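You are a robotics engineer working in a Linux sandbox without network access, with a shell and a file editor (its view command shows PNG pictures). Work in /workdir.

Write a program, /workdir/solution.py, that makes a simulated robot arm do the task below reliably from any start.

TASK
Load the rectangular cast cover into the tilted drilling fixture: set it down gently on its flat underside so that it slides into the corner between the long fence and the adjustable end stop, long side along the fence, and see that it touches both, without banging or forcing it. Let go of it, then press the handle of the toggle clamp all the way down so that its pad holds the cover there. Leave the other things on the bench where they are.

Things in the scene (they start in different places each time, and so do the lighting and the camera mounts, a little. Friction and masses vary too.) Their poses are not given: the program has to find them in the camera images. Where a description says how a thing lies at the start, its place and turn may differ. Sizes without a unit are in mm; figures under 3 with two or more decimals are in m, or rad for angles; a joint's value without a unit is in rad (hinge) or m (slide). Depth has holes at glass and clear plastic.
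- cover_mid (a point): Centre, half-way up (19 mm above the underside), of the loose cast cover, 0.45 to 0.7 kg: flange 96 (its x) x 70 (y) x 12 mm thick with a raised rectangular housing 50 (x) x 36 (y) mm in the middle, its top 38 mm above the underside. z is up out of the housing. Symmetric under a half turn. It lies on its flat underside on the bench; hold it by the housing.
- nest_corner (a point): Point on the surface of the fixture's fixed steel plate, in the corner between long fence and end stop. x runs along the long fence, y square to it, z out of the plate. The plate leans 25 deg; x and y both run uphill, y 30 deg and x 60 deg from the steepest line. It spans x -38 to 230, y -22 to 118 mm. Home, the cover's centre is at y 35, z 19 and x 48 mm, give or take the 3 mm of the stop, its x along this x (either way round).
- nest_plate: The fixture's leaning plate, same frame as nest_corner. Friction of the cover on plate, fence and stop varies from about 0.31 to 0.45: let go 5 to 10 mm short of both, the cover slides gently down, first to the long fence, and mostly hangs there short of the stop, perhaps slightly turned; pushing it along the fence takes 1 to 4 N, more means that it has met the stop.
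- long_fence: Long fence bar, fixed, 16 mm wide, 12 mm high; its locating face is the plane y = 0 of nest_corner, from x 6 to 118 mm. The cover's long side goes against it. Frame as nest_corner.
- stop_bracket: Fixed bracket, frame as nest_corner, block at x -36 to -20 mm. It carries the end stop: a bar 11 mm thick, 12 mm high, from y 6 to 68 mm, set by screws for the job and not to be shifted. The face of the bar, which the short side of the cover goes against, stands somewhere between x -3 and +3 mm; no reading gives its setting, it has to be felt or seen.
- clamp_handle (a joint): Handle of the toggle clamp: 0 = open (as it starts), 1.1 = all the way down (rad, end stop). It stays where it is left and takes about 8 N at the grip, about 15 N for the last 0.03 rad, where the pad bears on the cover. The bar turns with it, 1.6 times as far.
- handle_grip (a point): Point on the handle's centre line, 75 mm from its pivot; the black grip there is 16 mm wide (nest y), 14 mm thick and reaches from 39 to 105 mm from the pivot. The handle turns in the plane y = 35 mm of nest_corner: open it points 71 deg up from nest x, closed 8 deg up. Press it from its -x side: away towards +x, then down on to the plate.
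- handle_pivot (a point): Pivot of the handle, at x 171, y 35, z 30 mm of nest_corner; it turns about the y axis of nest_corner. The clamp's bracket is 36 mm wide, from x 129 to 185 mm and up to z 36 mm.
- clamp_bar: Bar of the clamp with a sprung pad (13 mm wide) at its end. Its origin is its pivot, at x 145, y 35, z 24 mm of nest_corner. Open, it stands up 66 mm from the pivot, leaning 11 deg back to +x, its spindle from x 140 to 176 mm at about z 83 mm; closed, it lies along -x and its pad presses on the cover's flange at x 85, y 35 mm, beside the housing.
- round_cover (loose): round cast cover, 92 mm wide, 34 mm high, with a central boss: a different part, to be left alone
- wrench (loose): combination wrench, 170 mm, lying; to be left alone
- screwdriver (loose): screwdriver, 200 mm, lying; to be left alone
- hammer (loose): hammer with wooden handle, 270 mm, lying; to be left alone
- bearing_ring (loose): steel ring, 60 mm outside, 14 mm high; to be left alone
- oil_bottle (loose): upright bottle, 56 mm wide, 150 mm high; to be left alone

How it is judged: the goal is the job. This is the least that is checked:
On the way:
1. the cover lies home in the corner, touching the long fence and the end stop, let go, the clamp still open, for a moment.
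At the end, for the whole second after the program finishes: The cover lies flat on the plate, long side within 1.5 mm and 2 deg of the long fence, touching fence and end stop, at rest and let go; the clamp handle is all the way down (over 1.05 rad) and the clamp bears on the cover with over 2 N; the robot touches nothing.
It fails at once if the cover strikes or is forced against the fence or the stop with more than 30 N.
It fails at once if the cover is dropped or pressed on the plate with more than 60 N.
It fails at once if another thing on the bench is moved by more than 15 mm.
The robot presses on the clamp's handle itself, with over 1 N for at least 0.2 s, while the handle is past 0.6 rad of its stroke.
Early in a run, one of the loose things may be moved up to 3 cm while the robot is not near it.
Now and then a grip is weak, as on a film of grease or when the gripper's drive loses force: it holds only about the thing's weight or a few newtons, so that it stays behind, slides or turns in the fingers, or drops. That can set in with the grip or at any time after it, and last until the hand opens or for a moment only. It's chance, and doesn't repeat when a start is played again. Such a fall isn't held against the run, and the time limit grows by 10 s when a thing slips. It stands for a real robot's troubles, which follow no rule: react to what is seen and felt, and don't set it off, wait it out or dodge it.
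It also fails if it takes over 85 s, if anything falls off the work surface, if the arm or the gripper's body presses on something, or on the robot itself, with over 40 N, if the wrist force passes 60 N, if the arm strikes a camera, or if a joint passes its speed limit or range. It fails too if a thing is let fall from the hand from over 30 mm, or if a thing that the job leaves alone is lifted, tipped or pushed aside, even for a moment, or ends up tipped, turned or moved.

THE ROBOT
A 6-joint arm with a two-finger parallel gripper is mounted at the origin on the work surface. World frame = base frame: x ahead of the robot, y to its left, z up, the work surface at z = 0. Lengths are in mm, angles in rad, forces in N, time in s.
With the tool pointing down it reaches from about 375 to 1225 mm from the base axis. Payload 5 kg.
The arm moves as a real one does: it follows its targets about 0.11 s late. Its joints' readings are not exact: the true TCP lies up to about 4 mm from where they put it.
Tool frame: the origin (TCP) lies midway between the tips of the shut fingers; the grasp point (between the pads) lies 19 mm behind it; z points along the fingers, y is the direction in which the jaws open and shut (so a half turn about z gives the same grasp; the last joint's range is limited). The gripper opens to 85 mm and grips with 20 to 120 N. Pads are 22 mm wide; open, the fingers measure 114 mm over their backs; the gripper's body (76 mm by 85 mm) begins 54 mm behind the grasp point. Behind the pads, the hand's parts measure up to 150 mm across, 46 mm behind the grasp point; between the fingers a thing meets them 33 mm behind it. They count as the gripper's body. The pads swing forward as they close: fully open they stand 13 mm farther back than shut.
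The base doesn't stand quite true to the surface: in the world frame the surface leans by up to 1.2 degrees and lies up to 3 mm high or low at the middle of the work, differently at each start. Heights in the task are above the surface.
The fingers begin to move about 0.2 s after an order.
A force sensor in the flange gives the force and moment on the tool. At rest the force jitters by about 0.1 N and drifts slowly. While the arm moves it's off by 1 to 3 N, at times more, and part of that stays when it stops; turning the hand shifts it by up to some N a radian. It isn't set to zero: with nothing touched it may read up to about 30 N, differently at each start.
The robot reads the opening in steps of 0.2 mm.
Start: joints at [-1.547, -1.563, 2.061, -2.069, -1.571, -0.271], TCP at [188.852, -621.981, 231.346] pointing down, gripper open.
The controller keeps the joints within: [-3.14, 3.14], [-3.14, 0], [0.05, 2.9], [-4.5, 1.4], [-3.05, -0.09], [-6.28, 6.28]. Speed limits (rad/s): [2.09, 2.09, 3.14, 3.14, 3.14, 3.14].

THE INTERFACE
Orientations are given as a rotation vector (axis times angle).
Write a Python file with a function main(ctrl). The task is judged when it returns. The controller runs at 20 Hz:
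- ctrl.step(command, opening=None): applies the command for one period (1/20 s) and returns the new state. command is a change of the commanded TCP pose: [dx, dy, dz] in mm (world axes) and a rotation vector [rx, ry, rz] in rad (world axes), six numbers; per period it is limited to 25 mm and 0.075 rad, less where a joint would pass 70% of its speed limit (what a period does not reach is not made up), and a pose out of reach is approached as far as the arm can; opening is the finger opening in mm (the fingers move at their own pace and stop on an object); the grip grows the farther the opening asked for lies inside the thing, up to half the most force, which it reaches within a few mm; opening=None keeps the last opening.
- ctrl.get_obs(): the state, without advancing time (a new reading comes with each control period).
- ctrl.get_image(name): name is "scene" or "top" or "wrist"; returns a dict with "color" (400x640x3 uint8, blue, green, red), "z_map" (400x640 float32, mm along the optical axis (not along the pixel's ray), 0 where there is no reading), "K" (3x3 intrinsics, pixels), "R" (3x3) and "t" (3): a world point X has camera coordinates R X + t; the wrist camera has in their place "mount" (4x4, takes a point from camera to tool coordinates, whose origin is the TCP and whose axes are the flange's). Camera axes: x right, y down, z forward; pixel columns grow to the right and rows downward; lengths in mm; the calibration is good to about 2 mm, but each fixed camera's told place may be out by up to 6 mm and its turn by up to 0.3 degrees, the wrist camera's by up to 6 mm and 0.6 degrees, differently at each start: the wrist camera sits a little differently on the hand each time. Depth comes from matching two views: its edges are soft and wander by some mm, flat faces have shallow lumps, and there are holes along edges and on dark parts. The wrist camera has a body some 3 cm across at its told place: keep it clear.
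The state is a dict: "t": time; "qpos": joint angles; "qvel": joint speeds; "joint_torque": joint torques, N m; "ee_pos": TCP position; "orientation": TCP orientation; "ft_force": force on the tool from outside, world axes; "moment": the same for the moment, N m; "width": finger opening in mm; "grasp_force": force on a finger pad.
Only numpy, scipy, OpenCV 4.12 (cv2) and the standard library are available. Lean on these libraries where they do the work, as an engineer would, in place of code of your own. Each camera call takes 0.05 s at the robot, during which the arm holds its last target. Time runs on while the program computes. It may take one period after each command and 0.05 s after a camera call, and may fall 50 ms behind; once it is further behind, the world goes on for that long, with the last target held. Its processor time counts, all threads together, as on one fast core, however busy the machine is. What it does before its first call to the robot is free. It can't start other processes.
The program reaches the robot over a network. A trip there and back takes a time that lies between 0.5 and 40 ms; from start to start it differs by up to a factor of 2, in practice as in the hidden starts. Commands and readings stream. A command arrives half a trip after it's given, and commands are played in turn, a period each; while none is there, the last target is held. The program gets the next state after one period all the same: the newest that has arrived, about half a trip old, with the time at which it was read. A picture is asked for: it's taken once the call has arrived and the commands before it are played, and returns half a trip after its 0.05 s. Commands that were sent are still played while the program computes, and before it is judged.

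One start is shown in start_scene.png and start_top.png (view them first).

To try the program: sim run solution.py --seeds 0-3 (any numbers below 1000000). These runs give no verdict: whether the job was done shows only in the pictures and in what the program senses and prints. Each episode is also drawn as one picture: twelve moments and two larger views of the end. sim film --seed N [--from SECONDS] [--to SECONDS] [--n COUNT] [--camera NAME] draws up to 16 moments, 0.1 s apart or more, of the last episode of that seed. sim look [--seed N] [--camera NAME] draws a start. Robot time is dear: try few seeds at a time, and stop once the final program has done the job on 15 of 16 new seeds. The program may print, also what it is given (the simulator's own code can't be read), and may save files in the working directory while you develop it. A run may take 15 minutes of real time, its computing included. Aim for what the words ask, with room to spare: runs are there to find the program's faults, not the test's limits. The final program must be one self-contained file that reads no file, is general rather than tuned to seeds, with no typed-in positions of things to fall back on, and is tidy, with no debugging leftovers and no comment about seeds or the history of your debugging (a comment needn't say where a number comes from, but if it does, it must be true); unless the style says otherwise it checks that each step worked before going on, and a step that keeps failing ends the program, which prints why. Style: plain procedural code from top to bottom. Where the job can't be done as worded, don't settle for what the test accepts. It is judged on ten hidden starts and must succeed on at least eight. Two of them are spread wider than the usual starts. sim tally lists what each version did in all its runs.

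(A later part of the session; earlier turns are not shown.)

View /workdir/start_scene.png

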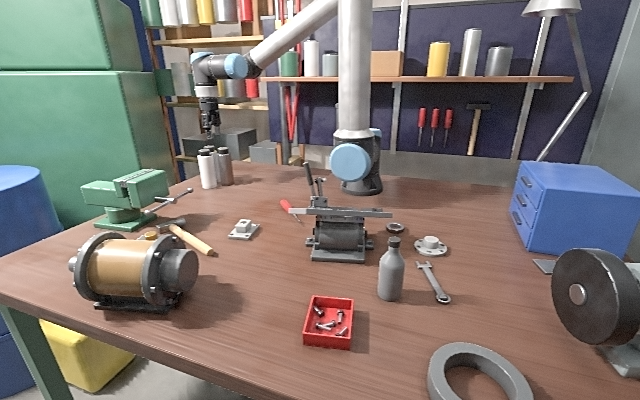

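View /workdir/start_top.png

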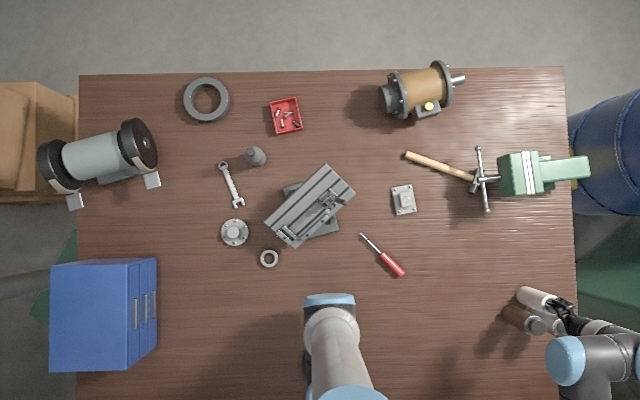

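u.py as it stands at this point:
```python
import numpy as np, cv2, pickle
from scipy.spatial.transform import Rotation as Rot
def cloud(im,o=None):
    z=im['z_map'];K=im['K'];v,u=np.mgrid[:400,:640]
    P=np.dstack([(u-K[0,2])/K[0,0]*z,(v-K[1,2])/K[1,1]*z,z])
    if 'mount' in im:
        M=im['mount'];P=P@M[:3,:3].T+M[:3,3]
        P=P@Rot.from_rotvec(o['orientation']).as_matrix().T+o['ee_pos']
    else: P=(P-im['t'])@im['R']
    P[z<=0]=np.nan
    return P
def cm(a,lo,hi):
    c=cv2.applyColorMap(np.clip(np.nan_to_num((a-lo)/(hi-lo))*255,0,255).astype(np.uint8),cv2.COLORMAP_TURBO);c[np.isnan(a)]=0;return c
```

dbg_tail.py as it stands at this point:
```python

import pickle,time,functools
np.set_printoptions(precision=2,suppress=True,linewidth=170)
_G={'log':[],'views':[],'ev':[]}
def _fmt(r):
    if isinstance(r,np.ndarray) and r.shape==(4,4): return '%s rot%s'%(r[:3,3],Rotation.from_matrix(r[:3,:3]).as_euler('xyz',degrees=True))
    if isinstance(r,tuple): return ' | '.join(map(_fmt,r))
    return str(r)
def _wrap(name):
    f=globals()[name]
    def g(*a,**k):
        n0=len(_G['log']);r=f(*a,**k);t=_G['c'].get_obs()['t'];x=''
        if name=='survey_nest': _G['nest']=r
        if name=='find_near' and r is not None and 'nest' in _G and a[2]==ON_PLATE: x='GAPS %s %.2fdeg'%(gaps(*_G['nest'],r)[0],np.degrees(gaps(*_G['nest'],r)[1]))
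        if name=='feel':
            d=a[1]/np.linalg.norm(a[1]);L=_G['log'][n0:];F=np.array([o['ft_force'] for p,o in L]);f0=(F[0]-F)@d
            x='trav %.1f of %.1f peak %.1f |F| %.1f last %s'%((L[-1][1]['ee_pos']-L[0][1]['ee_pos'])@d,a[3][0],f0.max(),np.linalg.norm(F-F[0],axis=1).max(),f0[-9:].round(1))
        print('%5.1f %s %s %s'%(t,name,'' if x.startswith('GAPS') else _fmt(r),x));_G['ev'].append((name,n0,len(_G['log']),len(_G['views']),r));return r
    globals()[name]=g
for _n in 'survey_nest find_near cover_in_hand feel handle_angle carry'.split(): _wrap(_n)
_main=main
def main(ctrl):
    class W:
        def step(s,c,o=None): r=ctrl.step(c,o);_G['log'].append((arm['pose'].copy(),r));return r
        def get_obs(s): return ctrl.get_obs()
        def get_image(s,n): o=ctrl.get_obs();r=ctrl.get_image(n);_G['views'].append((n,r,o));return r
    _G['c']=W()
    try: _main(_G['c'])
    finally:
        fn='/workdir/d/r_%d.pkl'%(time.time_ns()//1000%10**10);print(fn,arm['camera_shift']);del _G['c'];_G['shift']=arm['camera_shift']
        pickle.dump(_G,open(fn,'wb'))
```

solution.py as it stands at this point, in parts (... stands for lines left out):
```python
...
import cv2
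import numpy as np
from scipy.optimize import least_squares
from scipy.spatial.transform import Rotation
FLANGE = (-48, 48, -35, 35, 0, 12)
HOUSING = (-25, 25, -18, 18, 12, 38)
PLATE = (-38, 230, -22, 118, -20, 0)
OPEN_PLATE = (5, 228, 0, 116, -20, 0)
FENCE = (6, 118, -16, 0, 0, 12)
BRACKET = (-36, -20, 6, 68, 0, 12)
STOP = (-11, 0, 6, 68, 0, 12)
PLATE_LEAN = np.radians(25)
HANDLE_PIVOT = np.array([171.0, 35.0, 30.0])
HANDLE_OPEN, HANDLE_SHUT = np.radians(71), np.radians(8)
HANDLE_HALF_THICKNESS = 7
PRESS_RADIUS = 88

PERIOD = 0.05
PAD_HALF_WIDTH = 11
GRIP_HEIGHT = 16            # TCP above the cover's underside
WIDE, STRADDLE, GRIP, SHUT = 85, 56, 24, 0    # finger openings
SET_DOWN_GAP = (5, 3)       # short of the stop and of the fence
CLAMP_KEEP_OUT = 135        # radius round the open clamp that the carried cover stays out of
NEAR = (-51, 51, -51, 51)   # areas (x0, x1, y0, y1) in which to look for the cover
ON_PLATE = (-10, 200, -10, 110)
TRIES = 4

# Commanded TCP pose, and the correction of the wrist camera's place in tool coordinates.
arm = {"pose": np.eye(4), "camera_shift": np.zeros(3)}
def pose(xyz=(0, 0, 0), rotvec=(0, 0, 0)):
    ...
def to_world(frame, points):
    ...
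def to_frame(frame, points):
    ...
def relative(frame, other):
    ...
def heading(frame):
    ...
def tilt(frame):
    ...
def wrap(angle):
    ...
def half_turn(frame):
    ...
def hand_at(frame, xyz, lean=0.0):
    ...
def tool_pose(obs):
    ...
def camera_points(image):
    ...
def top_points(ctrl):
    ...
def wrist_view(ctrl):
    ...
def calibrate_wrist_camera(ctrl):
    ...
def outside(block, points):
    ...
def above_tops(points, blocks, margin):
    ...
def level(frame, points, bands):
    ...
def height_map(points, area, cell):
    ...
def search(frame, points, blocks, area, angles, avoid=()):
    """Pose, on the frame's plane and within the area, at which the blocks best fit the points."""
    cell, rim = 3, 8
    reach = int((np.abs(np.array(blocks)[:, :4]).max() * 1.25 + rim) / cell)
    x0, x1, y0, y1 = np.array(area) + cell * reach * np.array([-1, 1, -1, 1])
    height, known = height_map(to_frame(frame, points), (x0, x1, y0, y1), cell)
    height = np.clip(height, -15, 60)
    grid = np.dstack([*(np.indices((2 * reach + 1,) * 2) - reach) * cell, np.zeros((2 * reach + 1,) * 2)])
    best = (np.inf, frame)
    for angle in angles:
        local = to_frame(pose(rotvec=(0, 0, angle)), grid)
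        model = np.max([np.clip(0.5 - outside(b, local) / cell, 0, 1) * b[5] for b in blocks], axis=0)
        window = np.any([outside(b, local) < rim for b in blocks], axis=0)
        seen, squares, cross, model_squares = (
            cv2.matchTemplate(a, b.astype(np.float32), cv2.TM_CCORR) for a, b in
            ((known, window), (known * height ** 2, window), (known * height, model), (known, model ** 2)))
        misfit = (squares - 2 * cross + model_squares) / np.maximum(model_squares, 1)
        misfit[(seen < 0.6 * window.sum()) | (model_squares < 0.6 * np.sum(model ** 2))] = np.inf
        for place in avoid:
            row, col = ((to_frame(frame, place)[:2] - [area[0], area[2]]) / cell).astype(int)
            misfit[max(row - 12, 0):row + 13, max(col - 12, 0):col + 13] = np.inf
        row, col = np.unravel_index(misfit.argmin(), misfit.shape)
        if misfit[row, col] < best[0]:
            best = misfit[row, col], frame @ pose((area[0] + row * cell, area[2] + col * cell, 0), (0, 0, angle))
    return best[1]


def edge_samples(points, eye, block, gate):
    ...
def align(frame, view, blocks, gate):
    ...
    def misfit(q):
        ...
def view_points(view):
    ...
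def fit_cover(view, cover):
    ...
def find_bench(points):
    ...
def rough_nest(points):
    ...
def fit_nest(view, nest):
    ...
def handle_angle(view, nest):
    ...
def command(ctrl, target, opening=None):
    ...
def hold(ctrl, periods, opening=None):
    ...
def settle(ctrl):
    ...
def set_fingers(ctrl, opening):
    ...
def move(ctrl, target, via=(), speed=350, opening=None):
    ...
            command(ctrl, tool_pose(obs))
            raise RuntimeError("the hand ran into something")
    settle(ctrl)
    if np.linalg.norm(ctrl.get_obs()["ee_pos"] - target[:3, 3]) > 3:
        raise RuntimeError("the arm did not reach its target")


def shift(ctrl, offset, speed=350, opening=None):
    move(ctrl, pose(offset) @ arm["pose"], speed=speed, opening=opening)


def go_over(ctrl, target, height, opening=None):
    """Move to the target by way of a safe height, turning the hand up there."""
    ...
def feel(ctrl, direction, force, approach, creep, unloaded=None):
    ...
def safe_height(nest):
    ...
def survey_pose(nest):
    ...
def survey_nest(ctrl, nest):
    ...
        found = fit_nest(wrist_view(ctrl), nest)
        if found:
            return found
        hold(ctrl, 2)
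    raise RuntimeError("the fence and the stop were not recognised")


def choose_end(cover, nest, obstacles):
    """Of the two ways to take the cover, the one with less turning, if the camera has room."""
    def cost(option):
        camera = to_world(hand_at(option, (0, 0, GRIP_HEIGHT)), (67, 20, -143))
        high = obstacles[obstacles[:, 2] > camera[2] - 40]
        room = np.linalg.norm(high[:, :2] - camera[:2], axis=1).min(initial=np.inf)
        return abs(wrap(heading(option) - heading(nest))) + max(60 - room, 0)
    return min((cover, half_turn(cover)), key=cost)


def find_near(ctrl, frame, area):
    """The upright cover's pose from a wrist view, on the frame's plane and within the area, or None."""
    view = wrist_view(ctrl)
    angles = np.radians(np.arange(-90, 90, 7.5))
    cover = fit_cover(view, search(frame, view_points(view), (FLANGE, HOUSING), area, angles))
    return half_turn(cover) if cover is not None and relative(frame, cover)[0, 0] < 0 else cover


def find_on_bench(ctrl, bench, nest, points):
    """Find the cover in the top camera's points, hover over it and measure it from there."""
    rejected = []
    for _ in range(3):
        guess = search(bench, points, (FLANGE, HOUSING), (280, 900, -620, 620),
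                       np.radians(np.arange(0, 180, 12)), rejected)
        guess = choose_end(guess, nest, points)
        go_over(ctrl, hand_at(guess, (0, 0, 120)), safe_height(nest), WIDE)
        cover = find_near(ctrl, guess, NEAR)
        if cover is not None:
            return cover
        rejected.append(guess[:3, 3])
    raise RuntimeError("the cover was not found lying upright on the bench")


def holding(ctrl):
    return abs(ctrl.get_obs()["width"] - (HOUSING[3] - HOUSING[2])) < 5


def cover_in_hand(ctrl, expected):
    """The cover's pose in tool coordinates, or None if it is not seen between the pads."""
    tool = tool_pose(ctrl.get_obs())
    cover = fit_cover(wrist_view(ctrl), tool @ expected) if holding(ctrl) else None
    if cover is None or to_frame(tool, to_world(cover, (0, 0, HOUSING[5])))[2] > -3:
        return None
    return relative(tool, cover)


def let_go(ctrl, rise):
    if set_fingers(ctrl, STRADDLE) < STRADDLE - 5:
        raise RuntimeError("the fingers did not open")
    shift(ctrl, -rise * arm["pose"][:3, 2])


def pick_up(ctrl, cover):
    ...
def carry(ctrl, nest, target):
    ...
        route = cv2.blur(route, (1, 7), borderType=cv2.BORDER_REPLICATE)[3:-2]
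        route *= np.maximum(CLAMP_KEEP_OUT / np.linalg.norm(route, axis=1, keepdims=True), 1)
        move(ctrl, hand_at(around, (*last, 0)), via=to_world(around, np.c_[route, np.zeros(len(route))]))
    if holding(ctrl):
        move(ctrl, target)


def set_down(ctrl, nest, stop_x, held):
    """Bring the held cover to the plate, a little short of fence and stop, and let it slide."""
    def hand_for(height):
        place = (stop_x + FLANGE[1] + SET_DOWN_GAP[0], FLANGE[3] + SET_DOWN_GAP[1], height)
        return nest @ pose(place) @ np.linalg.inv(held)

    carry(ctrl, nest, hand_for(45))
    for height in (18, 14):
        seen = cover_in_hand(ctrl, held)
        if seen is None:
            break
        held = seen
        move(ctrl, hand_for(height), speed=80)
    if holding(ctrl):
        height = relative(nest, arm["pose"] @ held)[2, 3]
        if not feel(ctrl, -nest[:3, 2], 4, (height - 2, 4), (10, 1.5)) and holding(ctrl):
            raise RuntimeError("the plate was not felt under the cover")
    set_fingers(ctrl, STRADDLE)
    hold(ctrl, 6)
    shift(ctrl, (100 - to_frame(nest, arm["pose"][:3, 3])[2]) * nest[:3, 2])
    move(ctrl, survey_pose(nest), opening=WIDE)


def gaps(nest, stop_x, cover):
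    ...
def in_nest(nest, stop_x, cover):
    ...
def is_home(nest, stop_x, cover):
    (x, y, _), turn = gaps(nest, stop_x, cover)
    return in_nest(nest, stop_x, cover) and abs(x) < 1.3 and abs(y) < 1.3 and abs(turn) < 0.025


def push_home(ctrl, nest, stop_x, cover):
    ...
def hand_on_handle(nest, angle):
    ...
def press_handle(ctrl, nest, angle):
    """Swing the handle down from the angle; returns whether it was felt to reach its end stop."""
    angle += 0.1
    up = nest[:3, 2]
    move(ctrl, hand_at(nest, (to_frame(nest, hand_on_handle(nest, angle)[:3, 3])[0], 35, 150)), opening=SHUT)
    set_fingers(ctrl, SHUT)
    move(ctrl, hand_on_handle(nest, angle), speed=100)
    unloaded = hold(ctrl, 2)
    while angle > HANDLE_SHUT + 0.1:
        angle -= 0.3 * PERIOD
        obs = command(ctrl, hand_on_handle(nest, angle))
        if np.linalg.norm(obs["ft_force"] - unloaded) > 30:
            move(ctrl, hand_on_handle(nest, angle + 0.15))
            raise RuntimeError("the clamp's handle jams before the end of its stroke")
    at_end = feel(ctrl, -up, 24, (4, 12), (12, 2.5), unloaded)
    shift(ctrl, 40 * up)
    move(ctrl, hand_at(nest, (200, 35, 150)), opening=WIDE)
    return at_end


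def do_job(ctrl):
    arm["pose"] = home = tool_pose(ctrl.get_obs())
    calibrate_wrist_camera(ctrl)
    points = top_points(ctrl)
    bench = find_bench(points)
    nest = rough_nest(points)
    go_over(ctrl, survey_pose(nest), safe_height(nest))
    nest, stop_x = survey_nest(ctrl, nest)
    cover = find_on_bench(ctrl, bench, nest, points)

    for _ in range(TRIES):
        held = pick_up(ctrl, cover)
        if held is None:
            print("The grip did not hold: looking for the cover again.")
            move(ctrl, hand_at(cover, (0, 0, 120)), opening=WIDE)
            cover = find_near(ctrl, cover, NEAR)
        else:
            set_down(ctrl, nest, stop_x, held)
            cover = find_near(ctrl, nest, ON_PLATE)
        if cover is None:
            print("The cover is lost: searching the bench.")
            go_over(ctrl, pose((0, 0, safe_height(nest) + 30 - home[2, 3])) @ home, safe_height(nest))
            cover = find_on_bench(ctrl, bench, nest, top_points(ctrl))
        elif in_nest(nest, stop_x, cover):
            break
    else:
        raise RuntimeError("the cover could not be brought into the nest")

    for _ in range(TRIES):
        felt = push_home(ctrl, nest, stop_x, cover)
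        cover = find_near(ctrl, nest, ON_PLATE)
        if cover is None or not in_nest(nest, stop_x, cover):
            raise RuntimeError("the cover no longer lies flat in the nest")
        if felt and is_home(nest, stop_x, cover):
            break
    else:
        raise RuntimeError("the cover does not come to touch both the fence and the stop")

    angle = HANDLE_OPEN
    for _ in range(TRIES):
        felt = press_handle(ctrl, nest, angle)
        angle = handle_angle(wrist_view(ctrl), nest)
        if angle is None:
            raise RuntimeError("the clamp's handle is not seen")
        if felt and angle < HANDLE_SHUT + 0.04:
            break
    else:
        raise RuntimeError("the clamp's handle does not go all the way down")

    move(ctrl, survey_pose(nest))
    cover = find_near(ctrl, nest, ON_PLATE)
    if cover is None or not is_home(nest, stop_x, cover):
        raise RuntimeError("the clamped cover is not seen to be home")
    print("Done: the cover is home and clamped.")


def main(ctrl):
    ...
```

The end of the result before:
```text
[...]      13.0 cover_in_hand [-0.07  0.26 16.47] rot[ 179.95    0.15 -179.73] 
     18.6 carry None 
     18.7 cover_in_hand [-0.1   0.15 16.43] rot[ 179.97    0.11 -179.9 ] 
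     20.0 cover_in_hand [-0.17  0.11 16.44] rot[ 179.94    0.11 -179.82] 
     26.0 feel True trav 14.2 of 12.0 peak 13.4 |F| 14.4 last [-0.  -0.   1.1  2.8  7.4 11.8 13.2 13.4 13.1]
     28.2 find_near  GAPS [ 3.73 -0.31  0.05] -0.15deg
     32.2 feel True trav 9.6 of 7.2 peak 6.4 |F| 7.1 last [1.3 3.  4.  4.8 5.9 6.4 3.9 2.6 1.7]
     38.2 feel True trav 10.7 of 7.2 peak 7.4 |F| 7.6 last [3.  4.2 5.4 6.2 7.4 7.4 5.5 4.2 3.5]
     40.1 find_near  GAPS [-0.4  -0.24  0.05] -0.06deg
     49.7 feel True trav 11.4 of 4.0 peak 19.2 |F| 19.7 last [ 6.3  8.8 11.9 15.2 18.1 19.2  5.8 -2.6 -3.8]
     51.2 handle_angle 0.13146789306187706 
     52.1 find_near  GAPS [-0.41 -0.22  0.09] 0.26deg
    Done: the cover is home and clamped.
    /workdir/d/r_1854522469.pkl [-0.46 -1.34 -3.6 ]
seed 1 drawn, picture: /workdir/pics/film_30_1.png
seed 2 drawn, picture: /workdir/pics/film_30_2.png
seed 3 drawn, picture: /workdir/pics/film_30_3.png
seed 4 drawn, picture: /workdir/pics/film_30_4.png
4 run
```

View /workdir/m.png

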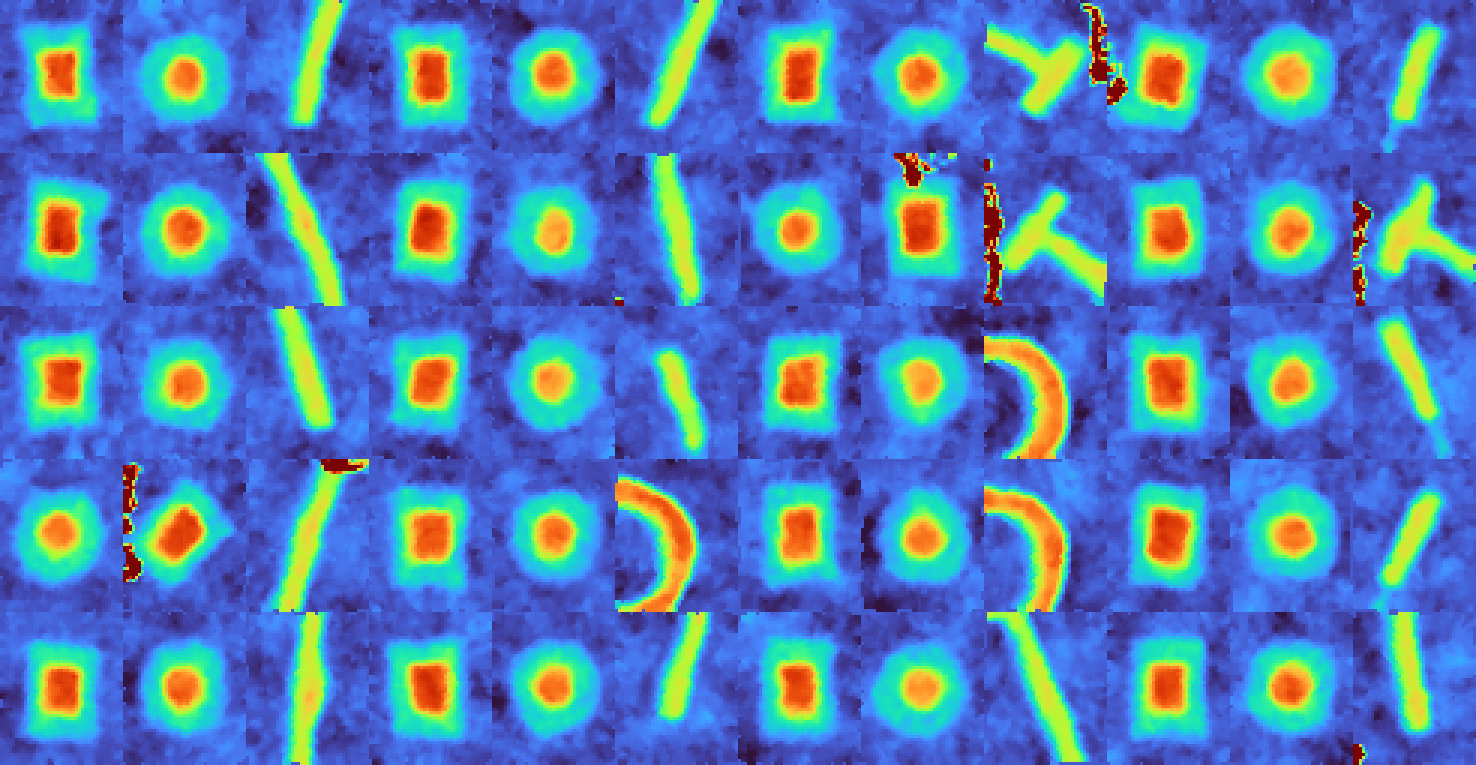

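```bash
cd /workdir; cat > t3.py <<'E'
import pickle,glob,numpy as np,cv2
from solution import *
from u import cm
class C:
    def __init__(s,D): s.D=D
    def get_image(s,n): return s.D[n]
    def get_obs(s): return s.D['obs']
def sc(P,a,b,c,xr,yr,cr,s=2):
    img=np.full((int((yr[1]-yr[0])*s),int((xr[1]-xr[0])*s),3),30,np.uint8)
    for g in range(-200,300,50):
        col=(120,120,120) if g==0 else (60,60,60)
        cv2.line(img,(int((g-xr[0])*s),0),(int((g-xr[0])*s),2000),col);cv2.line(img,(0,int((g-yr[0])*s)),(2000,int((g-yr[0])*s)),col)
    P=P[np.argsort(P[:,c])];Cc=cm(P[:,c][None],*cr)[0]
    for p,k in zip(P,Cc): cv2.circle(img,(int((p[a]-xr[0])*s),int((p[b]-yr[0])*s)),2,k.tolist(),-1)
    return img
G=pickle.load(open('d/r_1854791003.pkl','rb'));arm['camera_shift']=G['shift']
cov=[e for e in G['ev'] if e[0]=='find_near'][0][4]
n,im,o=G['views'][3];from u import cloud
P=cloud(im,o).reshape(-1,3);P=to_frame(cov,P[np.isfinite(P[:,0])]);P=P[(P[:,2]<128)&(P[:,2]>5)][::3]
T=to_frame(cov,top_points(C({'top':G['views'][1][1]})));T=T[(T[:,2]>8)&(abs(T[:,:2]).max(1)<200)]
cv2.imwrite('m.png',np.hstack([im['color'],sc(P,0,1,2,(-200,150),(-100,100),(0,160)),sc(T,0,1,2,(-150,100),(-100,100),(0,160))]))
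E
python3 t3.py; sim film --seed 1 --from 10 --to 14 --n 4 --camera scene
```

View /workdir/m.png

```text
picture: /workdir/pics/part_0_1.png
```

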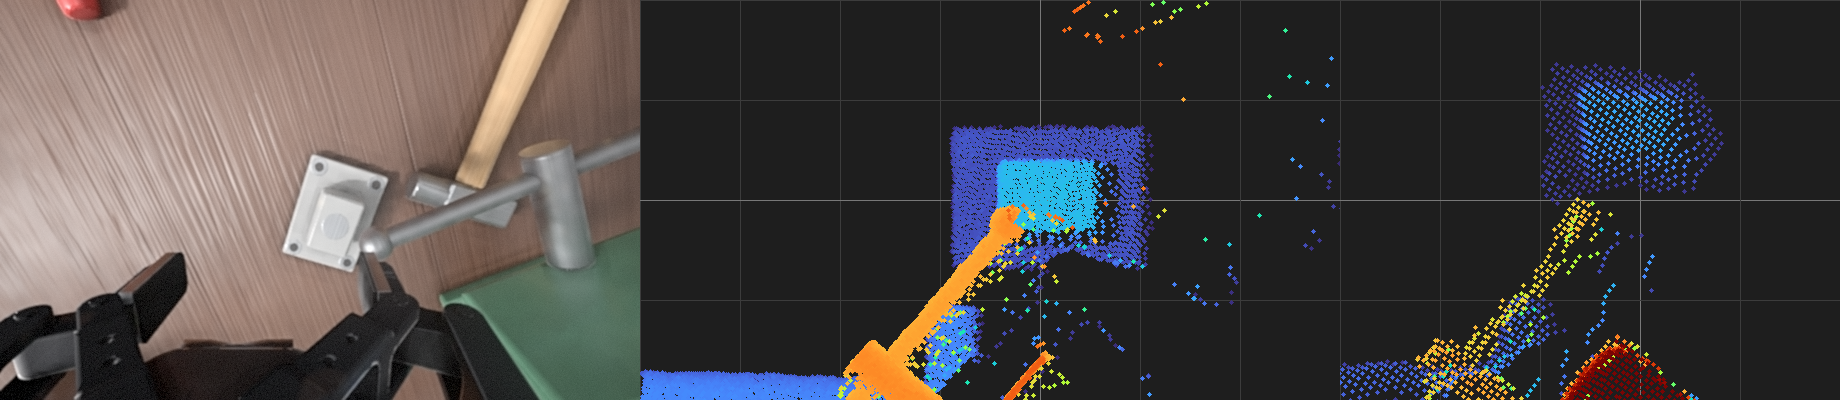

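```bash
cd /workdir; sim film --seed 1 --from 9.5 --to 14 --n 4 --camera wrist; python3 - <<'E'
import pickle,numpy as np
G=pickle.load(open('/workdir/d/r_1854791003.pkl','rb'))
F=np.array([o['ft_force'] for p,o in G['log'] if 9<o['t']<15]);print((F-F[0]).min(0),(F-F[0]).max(0))
E
```

View /workdir/pics/part_0_1.png

```text
picture: /workdir/pics/part_1_1.png
[-10.37153193  -2.13301926  -8.97124759] [ 2.72335886  8.91483692 20.51347326]
```

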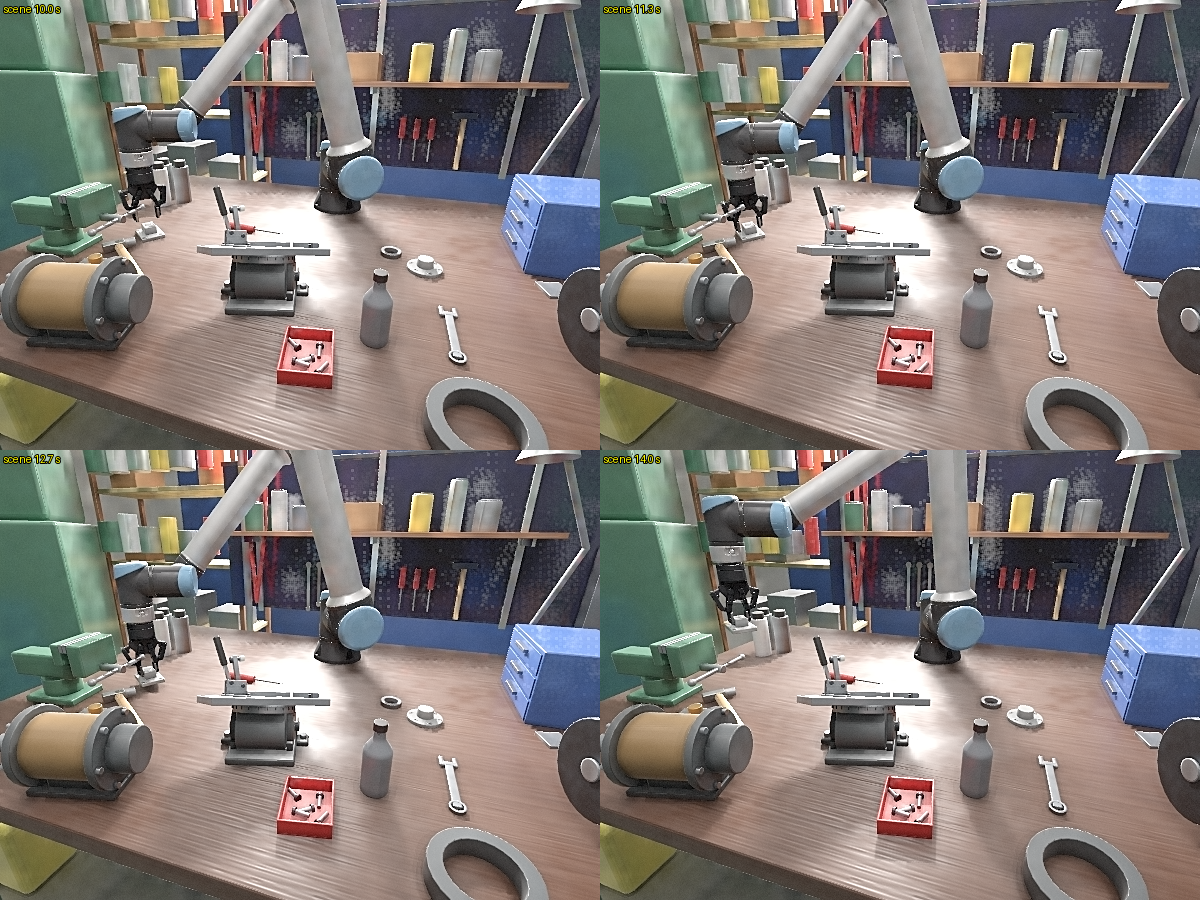

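```bash
cd /workdir; python3 - <<'E'
import pickle,numpy as np,glob
np.set_printoptions(precision=2,suppress=True,linewidth=170)
G=pickle.load(open('/workdir/d/r_1854791003.pkl','rb'))
L=[(p,o) for p,o in G['log'] if 10.9<o['t']<12.2]
for p,o in L: print(round(o['t'],2),o['ee_pos']-p[:3,3],o['ft_force']-L[0][1]['ft_force'],round(o['width'],1),round(o['grasp_force']))
print()
L=[(p,o) for p,o in G['log'] if 25.9<o['t']<27.4]
for p,o in L: print(round(o['t'],2),o['ee_pos']-p[:3,3],(o['ft_force']-L[0][1]['ft_force'])@G['nest'][0][:3,:3],round(o['width'],1),round(o['grasp_force']))
for f in sorted(glob.glob('d/r_*')):
    G=pickle.load(open(f,'rb'));F=np.array([o['ft_force'] for p,o in G['log']]);t=np.array([o['t'] for p,o in G['log']])
    d=np.linalg.norm(F[6:]-F[:-6],axis=1);print(f,[(int(a),round(d[(t[6:]>=a)&(t[6:]<a+3)].max())) for a in range(0,52,3)])
E
```

```text
10.92 [-0.01  0.03  0.86] [0. 0. 0.] 55.9 0
10.97 [0.   0.02 0.83] [-0.24 -0.02  0.26] 55.9 0
11.02 [0.01 0.02 0.82] [-0.14 -0.1   0.09] 55.9 0
11.07 [0.   0.01 0.44] [-0.25  0.    0.01] 55.9 0
11.12 [-0.01  0.02  0.16] [-0.18 -0.07 -0.23] 55.9 0
11.17 [-0.01  0.02  0.05] [ 0.01 -0.35 -0.18] 55.9 0
11.22 [-0.01  0.02  0.01] [-0.15 -0.12  0.14] 55.9 0
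11.27 [-0.01  0.01 -0.  ] [-0.23 -0.26 -0.29] 55.9 0
11.32 [-0.    0.01 -0.  ] [-0.17 -0.27 -0.01] 55.9 0
11.37 [-0.  0. -0.] [-0.17 -0.28 -0.17] 55.9 0
11.42 [-0. -0. -0.] [-0.28 -0.32 -0.27] 50.2 0
11.47 [ 0. -0.  0.] [-0.   -0.31 -0.29] 42.8 0
11.52 [ 0.05 -0.05  0.04] [-12.4    8.84  21.  ] 35.5 24
11.57 [ 0.16 -0.25  0.29] [ 0.28 -1.52  2.8 ] 34.9 63
11.62 [ 0.16 -0.26  0.28] [ 0.1  -0.31  3.23] 34.9 63
11.67 [ 0.16 -0.26  0.28] [ 0.26 -0.45  3.16] 34.9 63
11.72 [ 0.15 -0.25 -0.11] [ 0.66 -1.1   2.02] 34.9 63
11.77 [ 0.08 -0.18 -1.23] [ 0.36 -1.16 -3.13] 34.9 62
11.82 [-0.16  0.21 -2.89] [-0.7  -0.34 -6.68] 34.9 62
11.87 [-0.31  0.43 -4.35] [-0.9  -0.64 -6.48] 34.9 62
11.92 [-0.34  0.48 -5.39] [-0.49 -0.1  -6.53] 34.9 62
11.97 [-0.34  0.48 -5.99] [ 0.08 -1.06 -6.35] 34.9 62
12.02 [-0.34  0.43 -6.13] [ 0.58 -1.01 -6.63] 34.9 62
12.07 [-0.32  0.39 -5.81] [-0.25 -0.46 -6.22] 34.9 62
12.12 [-0.29  0.35 -5.05] [-0.21  0.07 -6.39] 34.9 62
12.17 [-0.24  0.32 -3.91] [-0.4   0.11 -6.5 ] 34.9 62

25.93 [-0.52  0.14 -0.41] [0. 0. 0.] 34.9 62
25.98 [-0.52  0.15 -0.41] [-0.05 -0.23 -0.24] 34.9 62
26.02 [-0.52  0.14 -0.41] [ 0.16 -0.36 -0.09] 34.9 62
26.07 [-0.51  0.13 -0.38] [-0.41 -1.22  3.79] 34.9 62
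26.12 [-0.49  0.12 -0.33] [-1.48 -1.91  6.45] 34.9 62
26.18 [-0.43  0.11 -0.33] [-2.21 -2.56  8.99] 34.9 63
26.23 [-0.4   0.1  -0.33] [-2.43 -2.67  9.83] 34.9 63
26.27 [-0.38  0.1  -0.32] [-2.29 -2.54  9.91] 34.9 63
26.32 [-0.38  0.1  -0.32] [-2.41 -2.58  9.98] 34.9 63
26.38 [-0.38  0.1  -0.32] [-2.42 -2.74  9.82] 34.9 63
26.43 [-0.38  0.1  -0.32] [-2.45 -2.82  9.93] 34.9 63
26.48 [-0.38  0.09 -0.32] [-2.54 -2.58  9.93] 34.9 63
26.52 [-0.38  0.1  -0.32] [-2.61 -2.73  9.84] 34.9 63
26.57 [-0.24  0.08 -0.22] [1.21 1.31 5.08] 40.6 0
26.62 [-0.06  0.02 -0.06] [1.1  1.51 5.28] 48.0 0
26.68 [-0.01  0.01 -0.01] [1.32 1.5  5.51] 55.1 0
26.73 [-0.  0. -0.] [1.22 1.51 5.21] 55.9 0
26.77 [-0.  0. -0.] [1.18 1.4  5.25] 55.9 0
26.82 [-0.  0. -0.] [1.23 1.43 5.2 ] 55.9 0
26.88 [-0.  0. -0.] [1.17 1.52 5.48] 55.9 0
26.93 [-0.  0. -0.] [1.28 1.59 5.56] 55.9 0
26.98 [-0.    0.01 -0.  ] [1.23 1.49 5.24] 55.9 0
27.02 [-0.    0.01 -0.  ] [1.25 1.52 5.12] 55.9 0
27.07 [-0.  0. -0.] [1.15 1.66 5.15] 55.9 0
27.12 [-0.  0. -0.] [1.27 1.31 5.26] 55.9 0
27.18 [ 0.64  0.15 -1.51] [1.32 1.57 4.85] 55.9 0
27.23 [ 2.23  0.57 -5.45] [1.14 1.38 3.67] 55.9 0
27.27 [  4.24   1.17 -10.45] [1.27 1.75 2.74] 55.9 0
27.32 [  6.2    1.72 -15.23] [1.78 1.38 3.46] 55.9 0
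27.38 [  7.81   2.13 -18.97] [0.75 1.41 3.42] 55.9 0
d/r_1755061602.pkl [(0, 4), (3, 5), (6, 4), (9, 5), (12, 12), (15, 4), (18, 15), (21, 5), (24, 4), (27, 1), (30, 7), (33, 5), (36, 8), (39, 4), (42, 8), (45, 4), (48, 8), (51, 4)]
d/r_1850076957.pkl [(0, 5), (3, 3), (6, 4), (9, 35), (12, 13), (15, 5), (18, 3), (21, 1), (24, 13), (27, 3), (30, 7), (33, 2), (36, 7), (39, 4), (42, 9), (45, 3), (48, 32), (51, 4)]
d/r_1853889033.pkl [(0, 4), (3, 4), (6, 3), (9, 4), (12, 31), (15, 5), (18, 5), (21, 1), (24, 11), (27, 4), (30, 6), (33, 7), (36, 9), (39, 4), (42, 8), (45, 2), (48, 33), (51, 5)]
d/r_1854522469.pkl [(0, 4), (3, 4), (6, 5), (9, 34), (12, 8), (15, 5), (18, 3), (21, 1), (24, 14), (27, 3), (30, 8), (33, 3), (36, 7), (39, 4), (42, 8), (45, 2), (48, 30), (51, 3)]
d/r_1854791003.pkl [(0, 4), (3, 5), (6, 5), (9, 31), (12, 9), (15, 8), (18, 6), (21, 1), (24, 11), (27, 4), (30, 7), (33, 3), (36, 7), (39, 5), (42, 8), (45, 3), (48, 28), (51, 3)]
```

```bash
cd /workdir; python3 - <<'E'
s=open('solution.py').read()
def rep(a,b,n=1):
    global s
    assert s.count(a)>=1,a
    s=s.replace(a,b)
def between(a,b,new):
    global s
    i=s.index(a);j=s.index(b,i);s=s[:i]+new+s[j:]
rep("85, 56, 24, 0","85, 52, 24, 0")
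rep("SET_DOWN_GAP =","""# Room for the hand, and for the cover as it is lifted: (x0, x1, y0, y1) in tool coordinates,
# and the distance behind the TCP from which it is needed.
HAND_ROOM = (((-16, 16, -44, 44), 0), ((-54, 54, -42, 42), 28), ((-25, 25, -78, 78), 45),
             ((-44, 44, -49, 49), 68), ((42, 92, -5, 45), 118))
SET_DOWN_GAP =""")
rep("""    height, known = height_map(to_frame(frame, points), (x0, x1, y0, y1), cell)
    height = np.clip(height, -15, 60)
""","""    local = to_frame(frame, points)
    height, known = height_map(local[local[:, 2] < 62], (x0, x1, y0, y1), cell)    # not what hangs over it
    height = np.maximum(height, -15)
""")
rep("""def shift(ctrl,""",'''def shift(ctrl,''')
between("def choose_end(","def find_near(",'''def choose_grip(cover, nest, obstacles):
    """The cover, turned to the end it is best taken by, the hand's pose there, and whether it has room.

    An upright hand and little turning are preferred; the hand leans to get past an obstacle.
    """
    local = to_frame(cover, obstacles)
    obstacles = obstacles[(local[:, 2] > 14) & ((outside(FLANGE, local) > 0) | (local[:, 2] > 50))]
    options = []
    for end in (cover, half_turn(cover)):
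        for lean in (0, 0.26, 0.52):
            hand = hand_at(end, (0, 0, GRIP_HEIGHT + 6 * lean), lean)
            local = to_frame(hand, obstacles)
            local = local[local[:, 2] > -300]
            hits = np.any([(outside(area, local) < 0) & (-local[:, 2] > behind) for area, behind in HAND_ROOM], axis=0)
            cost = max(hits.sum() - 4, 0) + 15 * lean + abs(wrap(heading(end) - heading(nest)))
            options.append((cost, end, hand, hits.sum() < 12))
    return min(options, key=lambda option: option[0])[1:]


def backed_off(hand, distance):
    return hand @ pose((0, 0, -distance))


''')
between("def find_near(","def holding(",'''def find_near(ctrl, frame, area):
    """Look for the upright cover on the frame's plane, within the area.

    Returns its pose, or None, and the points that the wrist camera saw.
    """
    view = wrist_view(ctrl)
    points = view_points(view)
    cover = fit_cover(view, search(frame, points, (FLANGE, HOUSING), area, np.radians(np.arange(-90, 90, 7.5))))
    if cover is not None and relative(frame, cover)[0, 0] < 0:
        cover = half_turn(cover)
    return cover, points


def find_on_bench(ctrl, bench, nest, points):
    """Find the cover in the top camera's points, hover over it and measure it from there."""
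    rejected = []
    for _ in range(3):
        guess = search(bench, points, (FLANGE, HOUSING), (220, 900, -620, 620),
                       np.radians(np.arange(0, 180, 12)), rejected)
        guess, hand, _ = choose_grip(guess, nest, tall(bench, points))
        go_over(ctrl, backed_off(hand, HOVER), safe_height(nest), WIDE)
        cover, seen = find_near(ctrl, guess, NEAR)
        if cover is not None:
            return cover, seen
        rejected.append(guess[:3, 3])
    raise RuntimeError("the cover was not found lying upright on the bench")


def tall(bench, points):
    """The points of things that stand higher than the cover, without the robot's own."""
    height = to_frame(bench, points)[:, 2]
    return points[(height > 55) & (height < 280) & (points[:, 0] > 280)]


''')
rep("WIDE, STRADDLE,","HOVER = 115                 # distance from the grip at which the cover is measured\nWIDE, STRADDLE,")
between("def let_go(","def set_down(",'''def let_go(ctrl):
    if set_fingers(ctrl, STRADDLE) < STRADDLE - 5:
        raise RuntimeError("the fingers did not open")


def pick_up(ctrl, cover, nest, obstacles):
    """Grip the housing and lift it a little; returns its pose in the hand, None if the grip failed."""
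    cover, hand, has_room = choose_grip(cover, nest, obstacles)
    up = cover[:3, 2]
    if Rotation.from_matrix(relative(arm["pose"], hand)[:3, :3]).magnitude() > 0.8:
        go_over(ctrl, backed_off(hand, HOVER), safe_height(nest))
    elif np.linalg.norm(to_frame(hand, arm["pose"][:3, 3])[:2]) > 12:
        move(ctrl, backed_off(hand, HOVER), opening=STRADDLE)
    distance, speed = (35, 45) if has_room else (HOVER, 20)
    move(ctrl, backed_off(hand, distance), opening=STRADDLE)
    if not feel(ctrl, hand[:3, 2], 8, (distance, speed), (0, 8)):
        for opening in np.arange(STRADDLE - 8, GRIP + 6, -1.5):
            command(ctrl, hand, opening)
        set_fingers(ctrl, GRIP)
    if holding(ctrl):
        expected = relative(hand, cover)
        shift(ctrl, 20 * up, speed=60)
        held = cover_in_hand(ctrl, expected)
        if held is not None and relative(expected, held)[2, 3] > -4 and tilt(relative(expected, held)) < 0.08:
            return held
        if holding(ctrl):
            feel(ctrl, -up, 4, (0, 4), (20, 4))
    let_go(ctrl)
    move(ctrl, backed_off(hand, HOVER))
    set_fingers(ctrl, WIDE)
    return None


def carry(ctrl, nest, held, target):
    """Carry the cover level, round the robot's side of the clamp, and tilt it over the nest."""
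    height = to_world(nest, (PLATE[1], PLATE[3], 0))[2] + GRIP_HEIGHT + 20
    move(ctrl, backed_off(arm["pose"], max(height - arm["pose"][2, 3], 0) / -arm["pose"][2, 2]))
    clamp = to_world(nest, (180, 35, 95))
    around = pose((clamp[0], clamp[1], height), (0, 0, heading(nest)))
    first, last = to_frame(around, [arm["pose"][:3, 3], target[:3, 3]])[:, :2]
    corners = [first, (0, -CLAMP_KEEP_OUT), last] if first[0] > 0 else [first, last]
    route = np.vstack([np.linspace(a, b, 12, endpoint=False) for a, b in zip(corners, corners[1:])])
    route = cv2.blur(route, (1, 7), borderType=cv2.BORDER_REPLICATE)[3:-2]
    route *= np.maximum(CLAMP_KEEP_OUT / np.linalg.norm(route, axis=1, keepdims=True), 1)
    over_nest = around @ np.linalg.inv(held)
    over_nest[:3, 3] = to_world(around, (*last, 0))
    move(ctrl, over_nest, via=to_world(around, np.c_[route, np.zeros(len(route))]))
    if holding(ctrl):
        move(ctrl, target)


''')
rep("carry(ctrl, nest, hand_for(45))","carry(ctrl, nest, held, hand_for(45))")
rep("""    set_fingers(ctrl, STRADDLE)
    hold(ctrl, 6)
    shift(ctrl, (100 - to_frame(nest, arm["pose"][:3, 3])[2]) * nest[:3, 2])
""","""    let_go(ctrl)
    hold(ctrl, 4)
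    shift(ctrl, 45 * nest[:3, 2])
""")
rep("abs(x) < 1.3 and abs(y) < 1.3","x < 1 and y < 1")
rep("(4, 12), (12, 2.5)","(7, 12), (9, 2.5)")
between("    cover = find_on_bench(ctrl, bench, nest, points)\n","    angle = HANDLE_OPEN",'''    cover, seen = find_on_bench(ctrl, bench, nest, points)

    for _ in range(TRIES):
        held = pick_up(ctrl, cover, nest, np.vstack([tall(bench, points), seen]))
        if held is None:
            print("The grip did not hold: looking for the cover again.")
            cover, seen = find_near(ctrl, cover, NEAR)
        else:
            set_down(ctrl, nest, stop_x, held)
            cover, seen = find_near(ctrl, nest, ON_PLATE)
        if cover is None:
            print("The cover is lost: searching the bench.")
            go_over(ctrl, pose((0, 0, safe_height(nest) - home[2, 3])) @ home, safe_height(nest))
            cover, seen = find_on_bench(ctrl, bench, nest, top_points(ctrl))
        elif in_nest(nest, stop_x, cover):
            break
    else:
        raise RuntimeError("the cover could not be brought into the nest")

    for _ in range(TRIES):
        felt = push_home(ctrl, nest, stop_x, cover)
        cover, _ = find_near(ctrl, nest, ON_PLATE)
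        if cover is None or not in_nest(nest, stop_x, cover):
            raise RuntimeError("the cover no longer lies flat in the nest")
        if felt and is_home(nest, stop_x, cover):
            break
    else:
        raise RuntimeError("the cover does not come to touch both the fence and the stop")

''')
rep("""    cover = find_near(ctrl, nest, ON_PLATE)
    if cover is None or not is_home""","""    cover, _ = find_near(ctrl, nest, ON_PLATE)
    if cover is None or not is_home""")
open('solution.py','w').write(s)
s=open('dbg_tail.py').read()
rep("        if name=='find_near' and r is not None and 'nest' in _G and a[2]==ON_PLATE: x='GAPS %s %.2fdeg'%(gaps(*_G['nest'],r)[0],np.degrees(gaps(*_G['nest'],r)[1]))",
"        R=r\n        if name=='find_near': r=r[0]\n        if name=='choose_grip': r=(round(np.degrees(tilt(relative(r[0],r[1])))),round(np.degrees(heading(r[1]))),r[2])\n        if name=='find_near' and r is not None and 'nest' in _G and a[2]==ON_PLATE: x='GAPS %s %.2fdeg tilt %.1f'%(gaps(*_G['nest'],r)[0],np.degrees(gaps(*_G['nest'],r)[1]),np.degrees(tilt(relative(_G['nest'][0],r))))")
rep("r));return r\n    globals","r));return R\n    globals")
rep("handle_angle carry","handle_angle choose_grip")
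open('dbg_tail.py','w').write(s)
E
python3 - <<'E'
import sys;sys.path.insert(0,'/workdir')
import os;os.chdir('/workdir')
import pickle,glob,numpy as np,cv2
from solution import *
class C:
    def __init__(s,D): s.D=D
    def get_image(s,n): return s.D[n]
np.set_printoptions(precision=0,suppress=True)
for k,f in enumerate(sorted(glob.glob('d/s_*.pkl'))):
    D=pickle.load(open(f,'rb'));c=C(D);P=top_points(c);b=find_bench(P);n=rough_nest(P)
    g=search(b,P,(FLANGE,HOUSING),(220,900,-620,620),np.radians(np.arange(0,180,12)))
    e,h,ok=choose_grip(g,n,tall(b,P));print(k,g[:2,3],round(np.degrees(tilt(h))),round(np.degrees(heading(h))),ok,end=' | ')
print()
# movement of the cover caused by the clamp, from before/after pictures
for f in sorted(glob.glob('d/r_*')):
    G=pickle.load(open(f,'rb'));a,b=[cv2.cvtColor(G['views'][i][1]['color'],6).astype(np.float32) for i in (-3,-1)]
    def sh(r):
        w=np.eye(2,3,dtype=np.float32);A,B=[x[r]-cv2.GaussianBlur(x,(0,0),4)[r] for x in (a,b)]
        return cv2.findTransformECC(A,B,w,cv2.MOTION_TRANSLATION)[1][:,2]
    print(np.array2string(0.87*(sh(np.s_[125:200,255:332])-sh(np.s_[55:112,250:335])),precision=2))
E
cat solution.py dbg_tail.py > dbg.py; sim run dbg.py --seeds 1,6,12,9 | cut -c1-150
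```

```text
0 [ 466. -230.] 1 12 True | 1 [ 427. -344.] 1 -168 True | 2 [ 433. -338.] 1 72 True | 3 [ 451. -494.] 29 -121 True | 4 [ 589. -362.] 1 72 True | 5 [499. 307.] 1 36 True | 6 [ 454. -485.] 15 144 True | 7 [442. 460.] 1 144 True | 8 [478. 379.] 0 96 True | 9 [379. 307.] 1 -144 True | 10 [ 367. -383.] 1 168 True | 11 [337. 436.] 0 72 True | 12 [ 553. -446.] 31 144 True | 13 [ 553. -365.] 1 -168 True | 14 [433. 430.] 1 96 True | 15 [406. 262.] 1 24 True | 16 [ 532. -257.] 1 -156 True | 17 [376. 391.] 1 24 True | 18 [529. 454.] 1 72 True | 19 [490. 373.] 1 144 True | 
[ 0.07 -0.05]
[-0.11 -0.38]
[ 0.11 -0.  ]
[-0.02 -0.04]
[-0.01 -0.01]
seed 1: ran (74.92 s, 0.23 s of it while the program computed)
  peaks (forces smoothed over 0.04 s; joint_speed as a share of its limit): {'wrist_N': 7.53, 'joint_speed': 0.59}
  printed:
      5.1 survey_nest [567.71   2.65  81.67] rot[ 21.03 -11.88 -46.94] | 2.6852938955017436 
      5.2 choose_grip 30 | -121 | True 
      9.7 find_near [ 475.49 -515.89    3.53] rot[ 0.45  0.8  54.64] 
      9.7 choose_grip 30 | -126 | False 
     16.6 feel False trav 114.5 of 115.0 peak 1.3 |F| 1.5 last [0.7 0.3 0.1 0.4 0.4 0.3 0.3 0.3 0.4]
     18.9 cover_in_hand None 
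     24.1 feel True trav 19.3 of 0.0 peak 9.5 |F| 10.0 last [0.2 0.3 0.3 0.5 7.  9.5 8.4 7.7 7.7]
    The grip did not hold: looking for the cover again.
     26.1 find_near [ 475.18 -515.46    3.41] rot[ 0.53  0.86 54.48] 
     26.1 choose_grip 30 | -126 | False 
     32.4 feel False trav 114.5 of 115.0 peak 1.9 |F| 2.0 last [1.2 1.2 0.6 1.  1.1 1.3 1.5 1.5 1.1]
     34.7 cover_in_hand None 
     39.9 feel True trav 19.3 of 0.0 peak 9.5 |F| 10.0 last [0.9 1.1 0.9 0.8 6.4 9.5 8.6 8.2 8. ]
    The grip did not hold: looking for the cover again.
     41.9 find_near [ 474.73 -515.11    3.45] rot[ 0.64  0.89 54.4 ] 
     41.9 choose_grip 30 | -126 | False 
     48.2 feel False trav 114.5 of 115.0 peak 1.2 |F| 1.2 last [ 0.7  0.4  0.1  0.1  0.6  0.7  0.3  0.5 -0. ]
     50.5 cover_in_hand None 
     55.7 feel True trav 19.3 of 0.0 peak 8.6 |F| 9.2 last [-0.1  0.1  0.3  0.1  5.1  8.6  7.8  7.4  7.3]
    The grip did not hold: looking for the cover again.
     57.7 find_near [ 474.49 -514.65    3.38] rot[ 0.52  0.88 54.37] 
     57.7 choose_grip 30 | -126 | False 
     64.1 feel False trav 114.5 of 115.0 peak 1.3 |F| 1.9 last [ 1.   0.7  0.6 -0.   0.1  0.3  0.4  0.1  0.4]
     66.3 cover_in_hand None 
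     71.6 feel True trav 19.3 of 0.0 peak 8.6 |F| 8.7 last [ 0.4 -0.1 -0.   0.2  5.9  8.6  8.2  7.7  7.4]
    The grip did not hold: looking for the cover again.
     73.5 find_near [ 474.15 -514.26    3.45] rot[ 0.55  0.85 54.46] 
    Stopped: the cover could not be brought into the nest
    /workdir/d/r_2146044957.pkl [3.08 2.68 2.18]
seed 6: ran (51.97 s, 0.19 s of it while the program computed)
  peaks (forces smoothed over 0.04 s; joint_speed as a share of its limit): {'wrist_N': 28.88, 'joint_speed': 0.59}
  printed:
      5.6 survey_nest [481.06 147.6   85.38] rot[ 21.15 -12.08 -66.62] | -0.37333775732092456 
      5.7 choose_grip 0 | 156 | True 
      9.2 find_near [471.95 461.49   6.92] rot[ -0.2    0.39 -34.51] 
      9.2 choose_grip 0 | 145 | True 
     11.8 feel False trav 34.2 of 35.0 peak 0.5 |F| 1.1 last [-0.5  0.1 -0.5 -0.9 -0.7 -0.3  0.1  0.2 -0.1]
     14.1 cover_in_hand [ 0.33 -0.06 16.53] rot[ 179.84   -0.03 -179.86] 
     19.1 cover_in_hand [ 0.5  -0.19 16.51] rot[ 179.85   -0.06 -179.88] 
     20.5 cover_in_hand [ 0.45 -0.24 16.49] rot[ 179.78   -0.06 -179.75] 
     26.1 feel True trav 13.7 of 12.0 peak 14.8 |F| 15.8 last [ 0.2  0.3  0.3  1.9  6.5 12.  14.5 14.8 14.5]
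     28.2 find_near  GAPS [ 4.09 -0.02  0.11] -0.28deg tilt 0.1
     31.9 feel True trav 7.4 of 5.5 peak 6.0 |F| 6.7 last [0.2 1.9 3.3 4.2 5.5 6.  3.9 1.9 0.9]
     37.9 feel True trav 10.8 of 7.6 peak 8.7 |F| 8.7 last [4.  4.9 6.  6.8 7.9 8.7 6.6 4.9 4.1]
     39.8 find_near  GAPS [-0.33 -0.05  0.1 ] -0.07deg tilt 0.1
     48.1 feel True trav 10.9 of 7.0 peak 21.8 |F| 22.6 last [ 6.7  8.7 12.3 15.7 19.2 21.8 10.2 -0.4 -2. ]
     49.6 handle_angle 0.12897570098093017 
     50.6 find_near  GAPS [-0.44 -0.09  0.13] -0.02deg tilt 0.1
    Done: the cover is home and clamped.
    /workdir/d/r_2125011355.pkl [ 1.09 -3.18  4.88]
seed 12: ran (56.96 s, 0.22 s of it while the program computed)
  peaks (forces smoothed over 0.04 s; joint_speed as a share of its limit): {'wrist_N': 7.86, 'joint_speed': 0.62}
  printed:
      5.7 survey_nest [428.49 150.57  81.77] rot[ 22.42 -13.06 -74.06] | -1.74379049415227 
      5.8 choose_grip 30 | 144 | True 
      9.7 find_near [ 540.52 -440.71    7.99] rot[ -0.45  -0.89 -34.05] 
      9.7 choose_grip 30 | 146 | True 
     11.7 feel False trav 34.3 of 35.0 peak 0.8 |F| 1.3 last [-0.5 -0.1 -0.4 -0.   0.   0.1  0.5  0.4  0.1]
     13.9 cover_in_hand None 
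     19.1 feel True trav 19.1 of 0.0 peak 8.4 |F| 8.6 last [0.9 1.  1.  1.4 4.2 7.4 8.3 8.4 8.4]
    The grip did not hold: looking for the cover again.
     21.1 find_near [ 539.85 -441.      8.07] rot[ -0.51  -0.99 -34.33] 
     21.1 choose_grip 30 | 146 | True 
     23.1 feel False trav 34.3 of 35.0 peak 0.6 |F| 1.1 last [-0.2 -0.2 -0.1 -0.3 -0.1 -0.1  0.3  0.3  0.2]
     25.4 cover_in_hand None 
     30.6 feel True trav 19.1 of 0.0 peak 9.1 |F| 9.7 last [-0.1 -0.5  0.2  3.6  6.9  9.1  9.   8.7  8.5]
    The grip did not hold: looking for the cover again.
     32.6 find_near [ 539.37 -441.12    8.07] rot[ -0.46  -1.01 -34.31] 
     32.6 choose_grip 30 | 146 | True 
     34.6 feel False trav 34.3 of 35.0 peak 0.6 |F| 1.3 last [ 0.2  0.3  0.3  0.2 -0.3  0.   0.1 -0.4 -0.3]
     36.9 cover_in_hand None 
     42.1 feel True trav 19.1 of 0.0 peak 7.8 |F| 8.1 last [0.4 0.8 0.8 1.  4.  7.1 7.7 7.8 7.7]
    The grip did not hold: looking for the cover again.
     44.1 find_near [ 538.86 -441.49    8.07] rot[ -0.64  -0.95 -34.51] 
     44.1 choose_grip 30 | 146 | True 
     46.1 feel False trav 34.3 of 35.0 peak 1.2 |F| 1.5 last [0.7 0.5 0.3 0.7 0.6 0.5 0.7 0.4 0.4]
     48.4 cover_in_hand None 
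     53.6 feel True trav 19.1 of 0.0 peak 8.0 |F| 8.4 last [0.4 0.1 0.  1.2 4.3 6.9 7.9 8.  8. ]
    The grip did not hold: looking for the cover again.
     55.6 find_near [ 538.41 -441.39    8.08] rot[ -0.39  -0.96 -34.45] 
    Stopped: the cover could not be brought into the nest
    /workdir/d/r_2125171952.pkl [-1.51 -1.06  4.61]
seed 9: ran (51.74 s, 0.25 s of it while the program computed)
  peaks (forces smoothed over 0.04 s; joint_speed as a share of its limit): {'wrist_N': 26.57, 'joint_speed': 0.48}
  printed:
      5.2 survey_nest [441.42 -33.55  83.31] rot[ 21.07 -11.83 -52.68] | -2.6909054130707664 
      5.3 choose_grip 0 | -144 | True 
      9.3 find_near [392.15 309.6    0.93] rot[ 0.03  1.13 31.97] 
      9.3 choose_grip 0 | -148 | True 
     11.8 feel False trav 34.3 of 35.0 peak 1.0 |F| 1.1 last [ 0.2  0.5 -0.1 -0.2 -0.2 -0.3 -0.3 -0.2 -0.1]
     14.1 cover_in_hand [-1.18  0.14 16.75] rot[-179.96   -0.07 -179.74] 
     19.4 cover_in_hand [-1.31  0.45 16.76] rot[-179.94   -0.14  179.78] 
     20.7 cover_in_hand [-1.25  0.11 16.77] rot[-179.94   -0.18 -179.68] 
     26.8 feel True trav 14.4 of 12.0 peak 14.1 |F| 15.1 last [ 0.4  0.5  0.6  2.2  7.3 11.6 13.4 14.1 13.8]
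     28.9 find_near  GAPS [ 2.21 -0.45  0.05] -0.16deg tilt 0.1
     32.7 feel True trav 7.8 of 5.1 peak 6.5 |F| 6.8 last [0.  0.2 1.4 3.9 5.6 6.5 4.6 3.7 3.3]
     38.1 feel True trav 7.7 of 5.7 peak 7.3 |F| 7.5 last [3.8 5.  5.7 6.2 7.1 7.3 5.2 4.2 4. ]
     40.0 find_near  GAPS [-0.76 -0.5   0.01] -0.08deg tilt 0.0
     48.0 feel True trav 9.6 of 7.0 peak 19.6 |F| 19.9 last [ 6.9  9.6 12.9 15.4 18.7 19.6  4.  -3.2 -3.6]
     49.5 handle_angle 0.14664333239141303 
     50.4 find_near  GAPS [-0.63 -0.45  0.07] 0.13deg tilt 0.1
    Done: the cover is home and clamped.
    /workdir/d/r_2124302441.pkl [ 0.8  -3.69  2.55]
seed 1 drawn, picture: /workdir/pics/film_34_1.png
seed 6 drawn, picture: /workdir/pics/film_34_6.png
seed 9 drawn, picture: /workdir/pics/film_34_9.png
seed 12 drawn, picture: /workdir/pics/film_34_12.png
4 run
```

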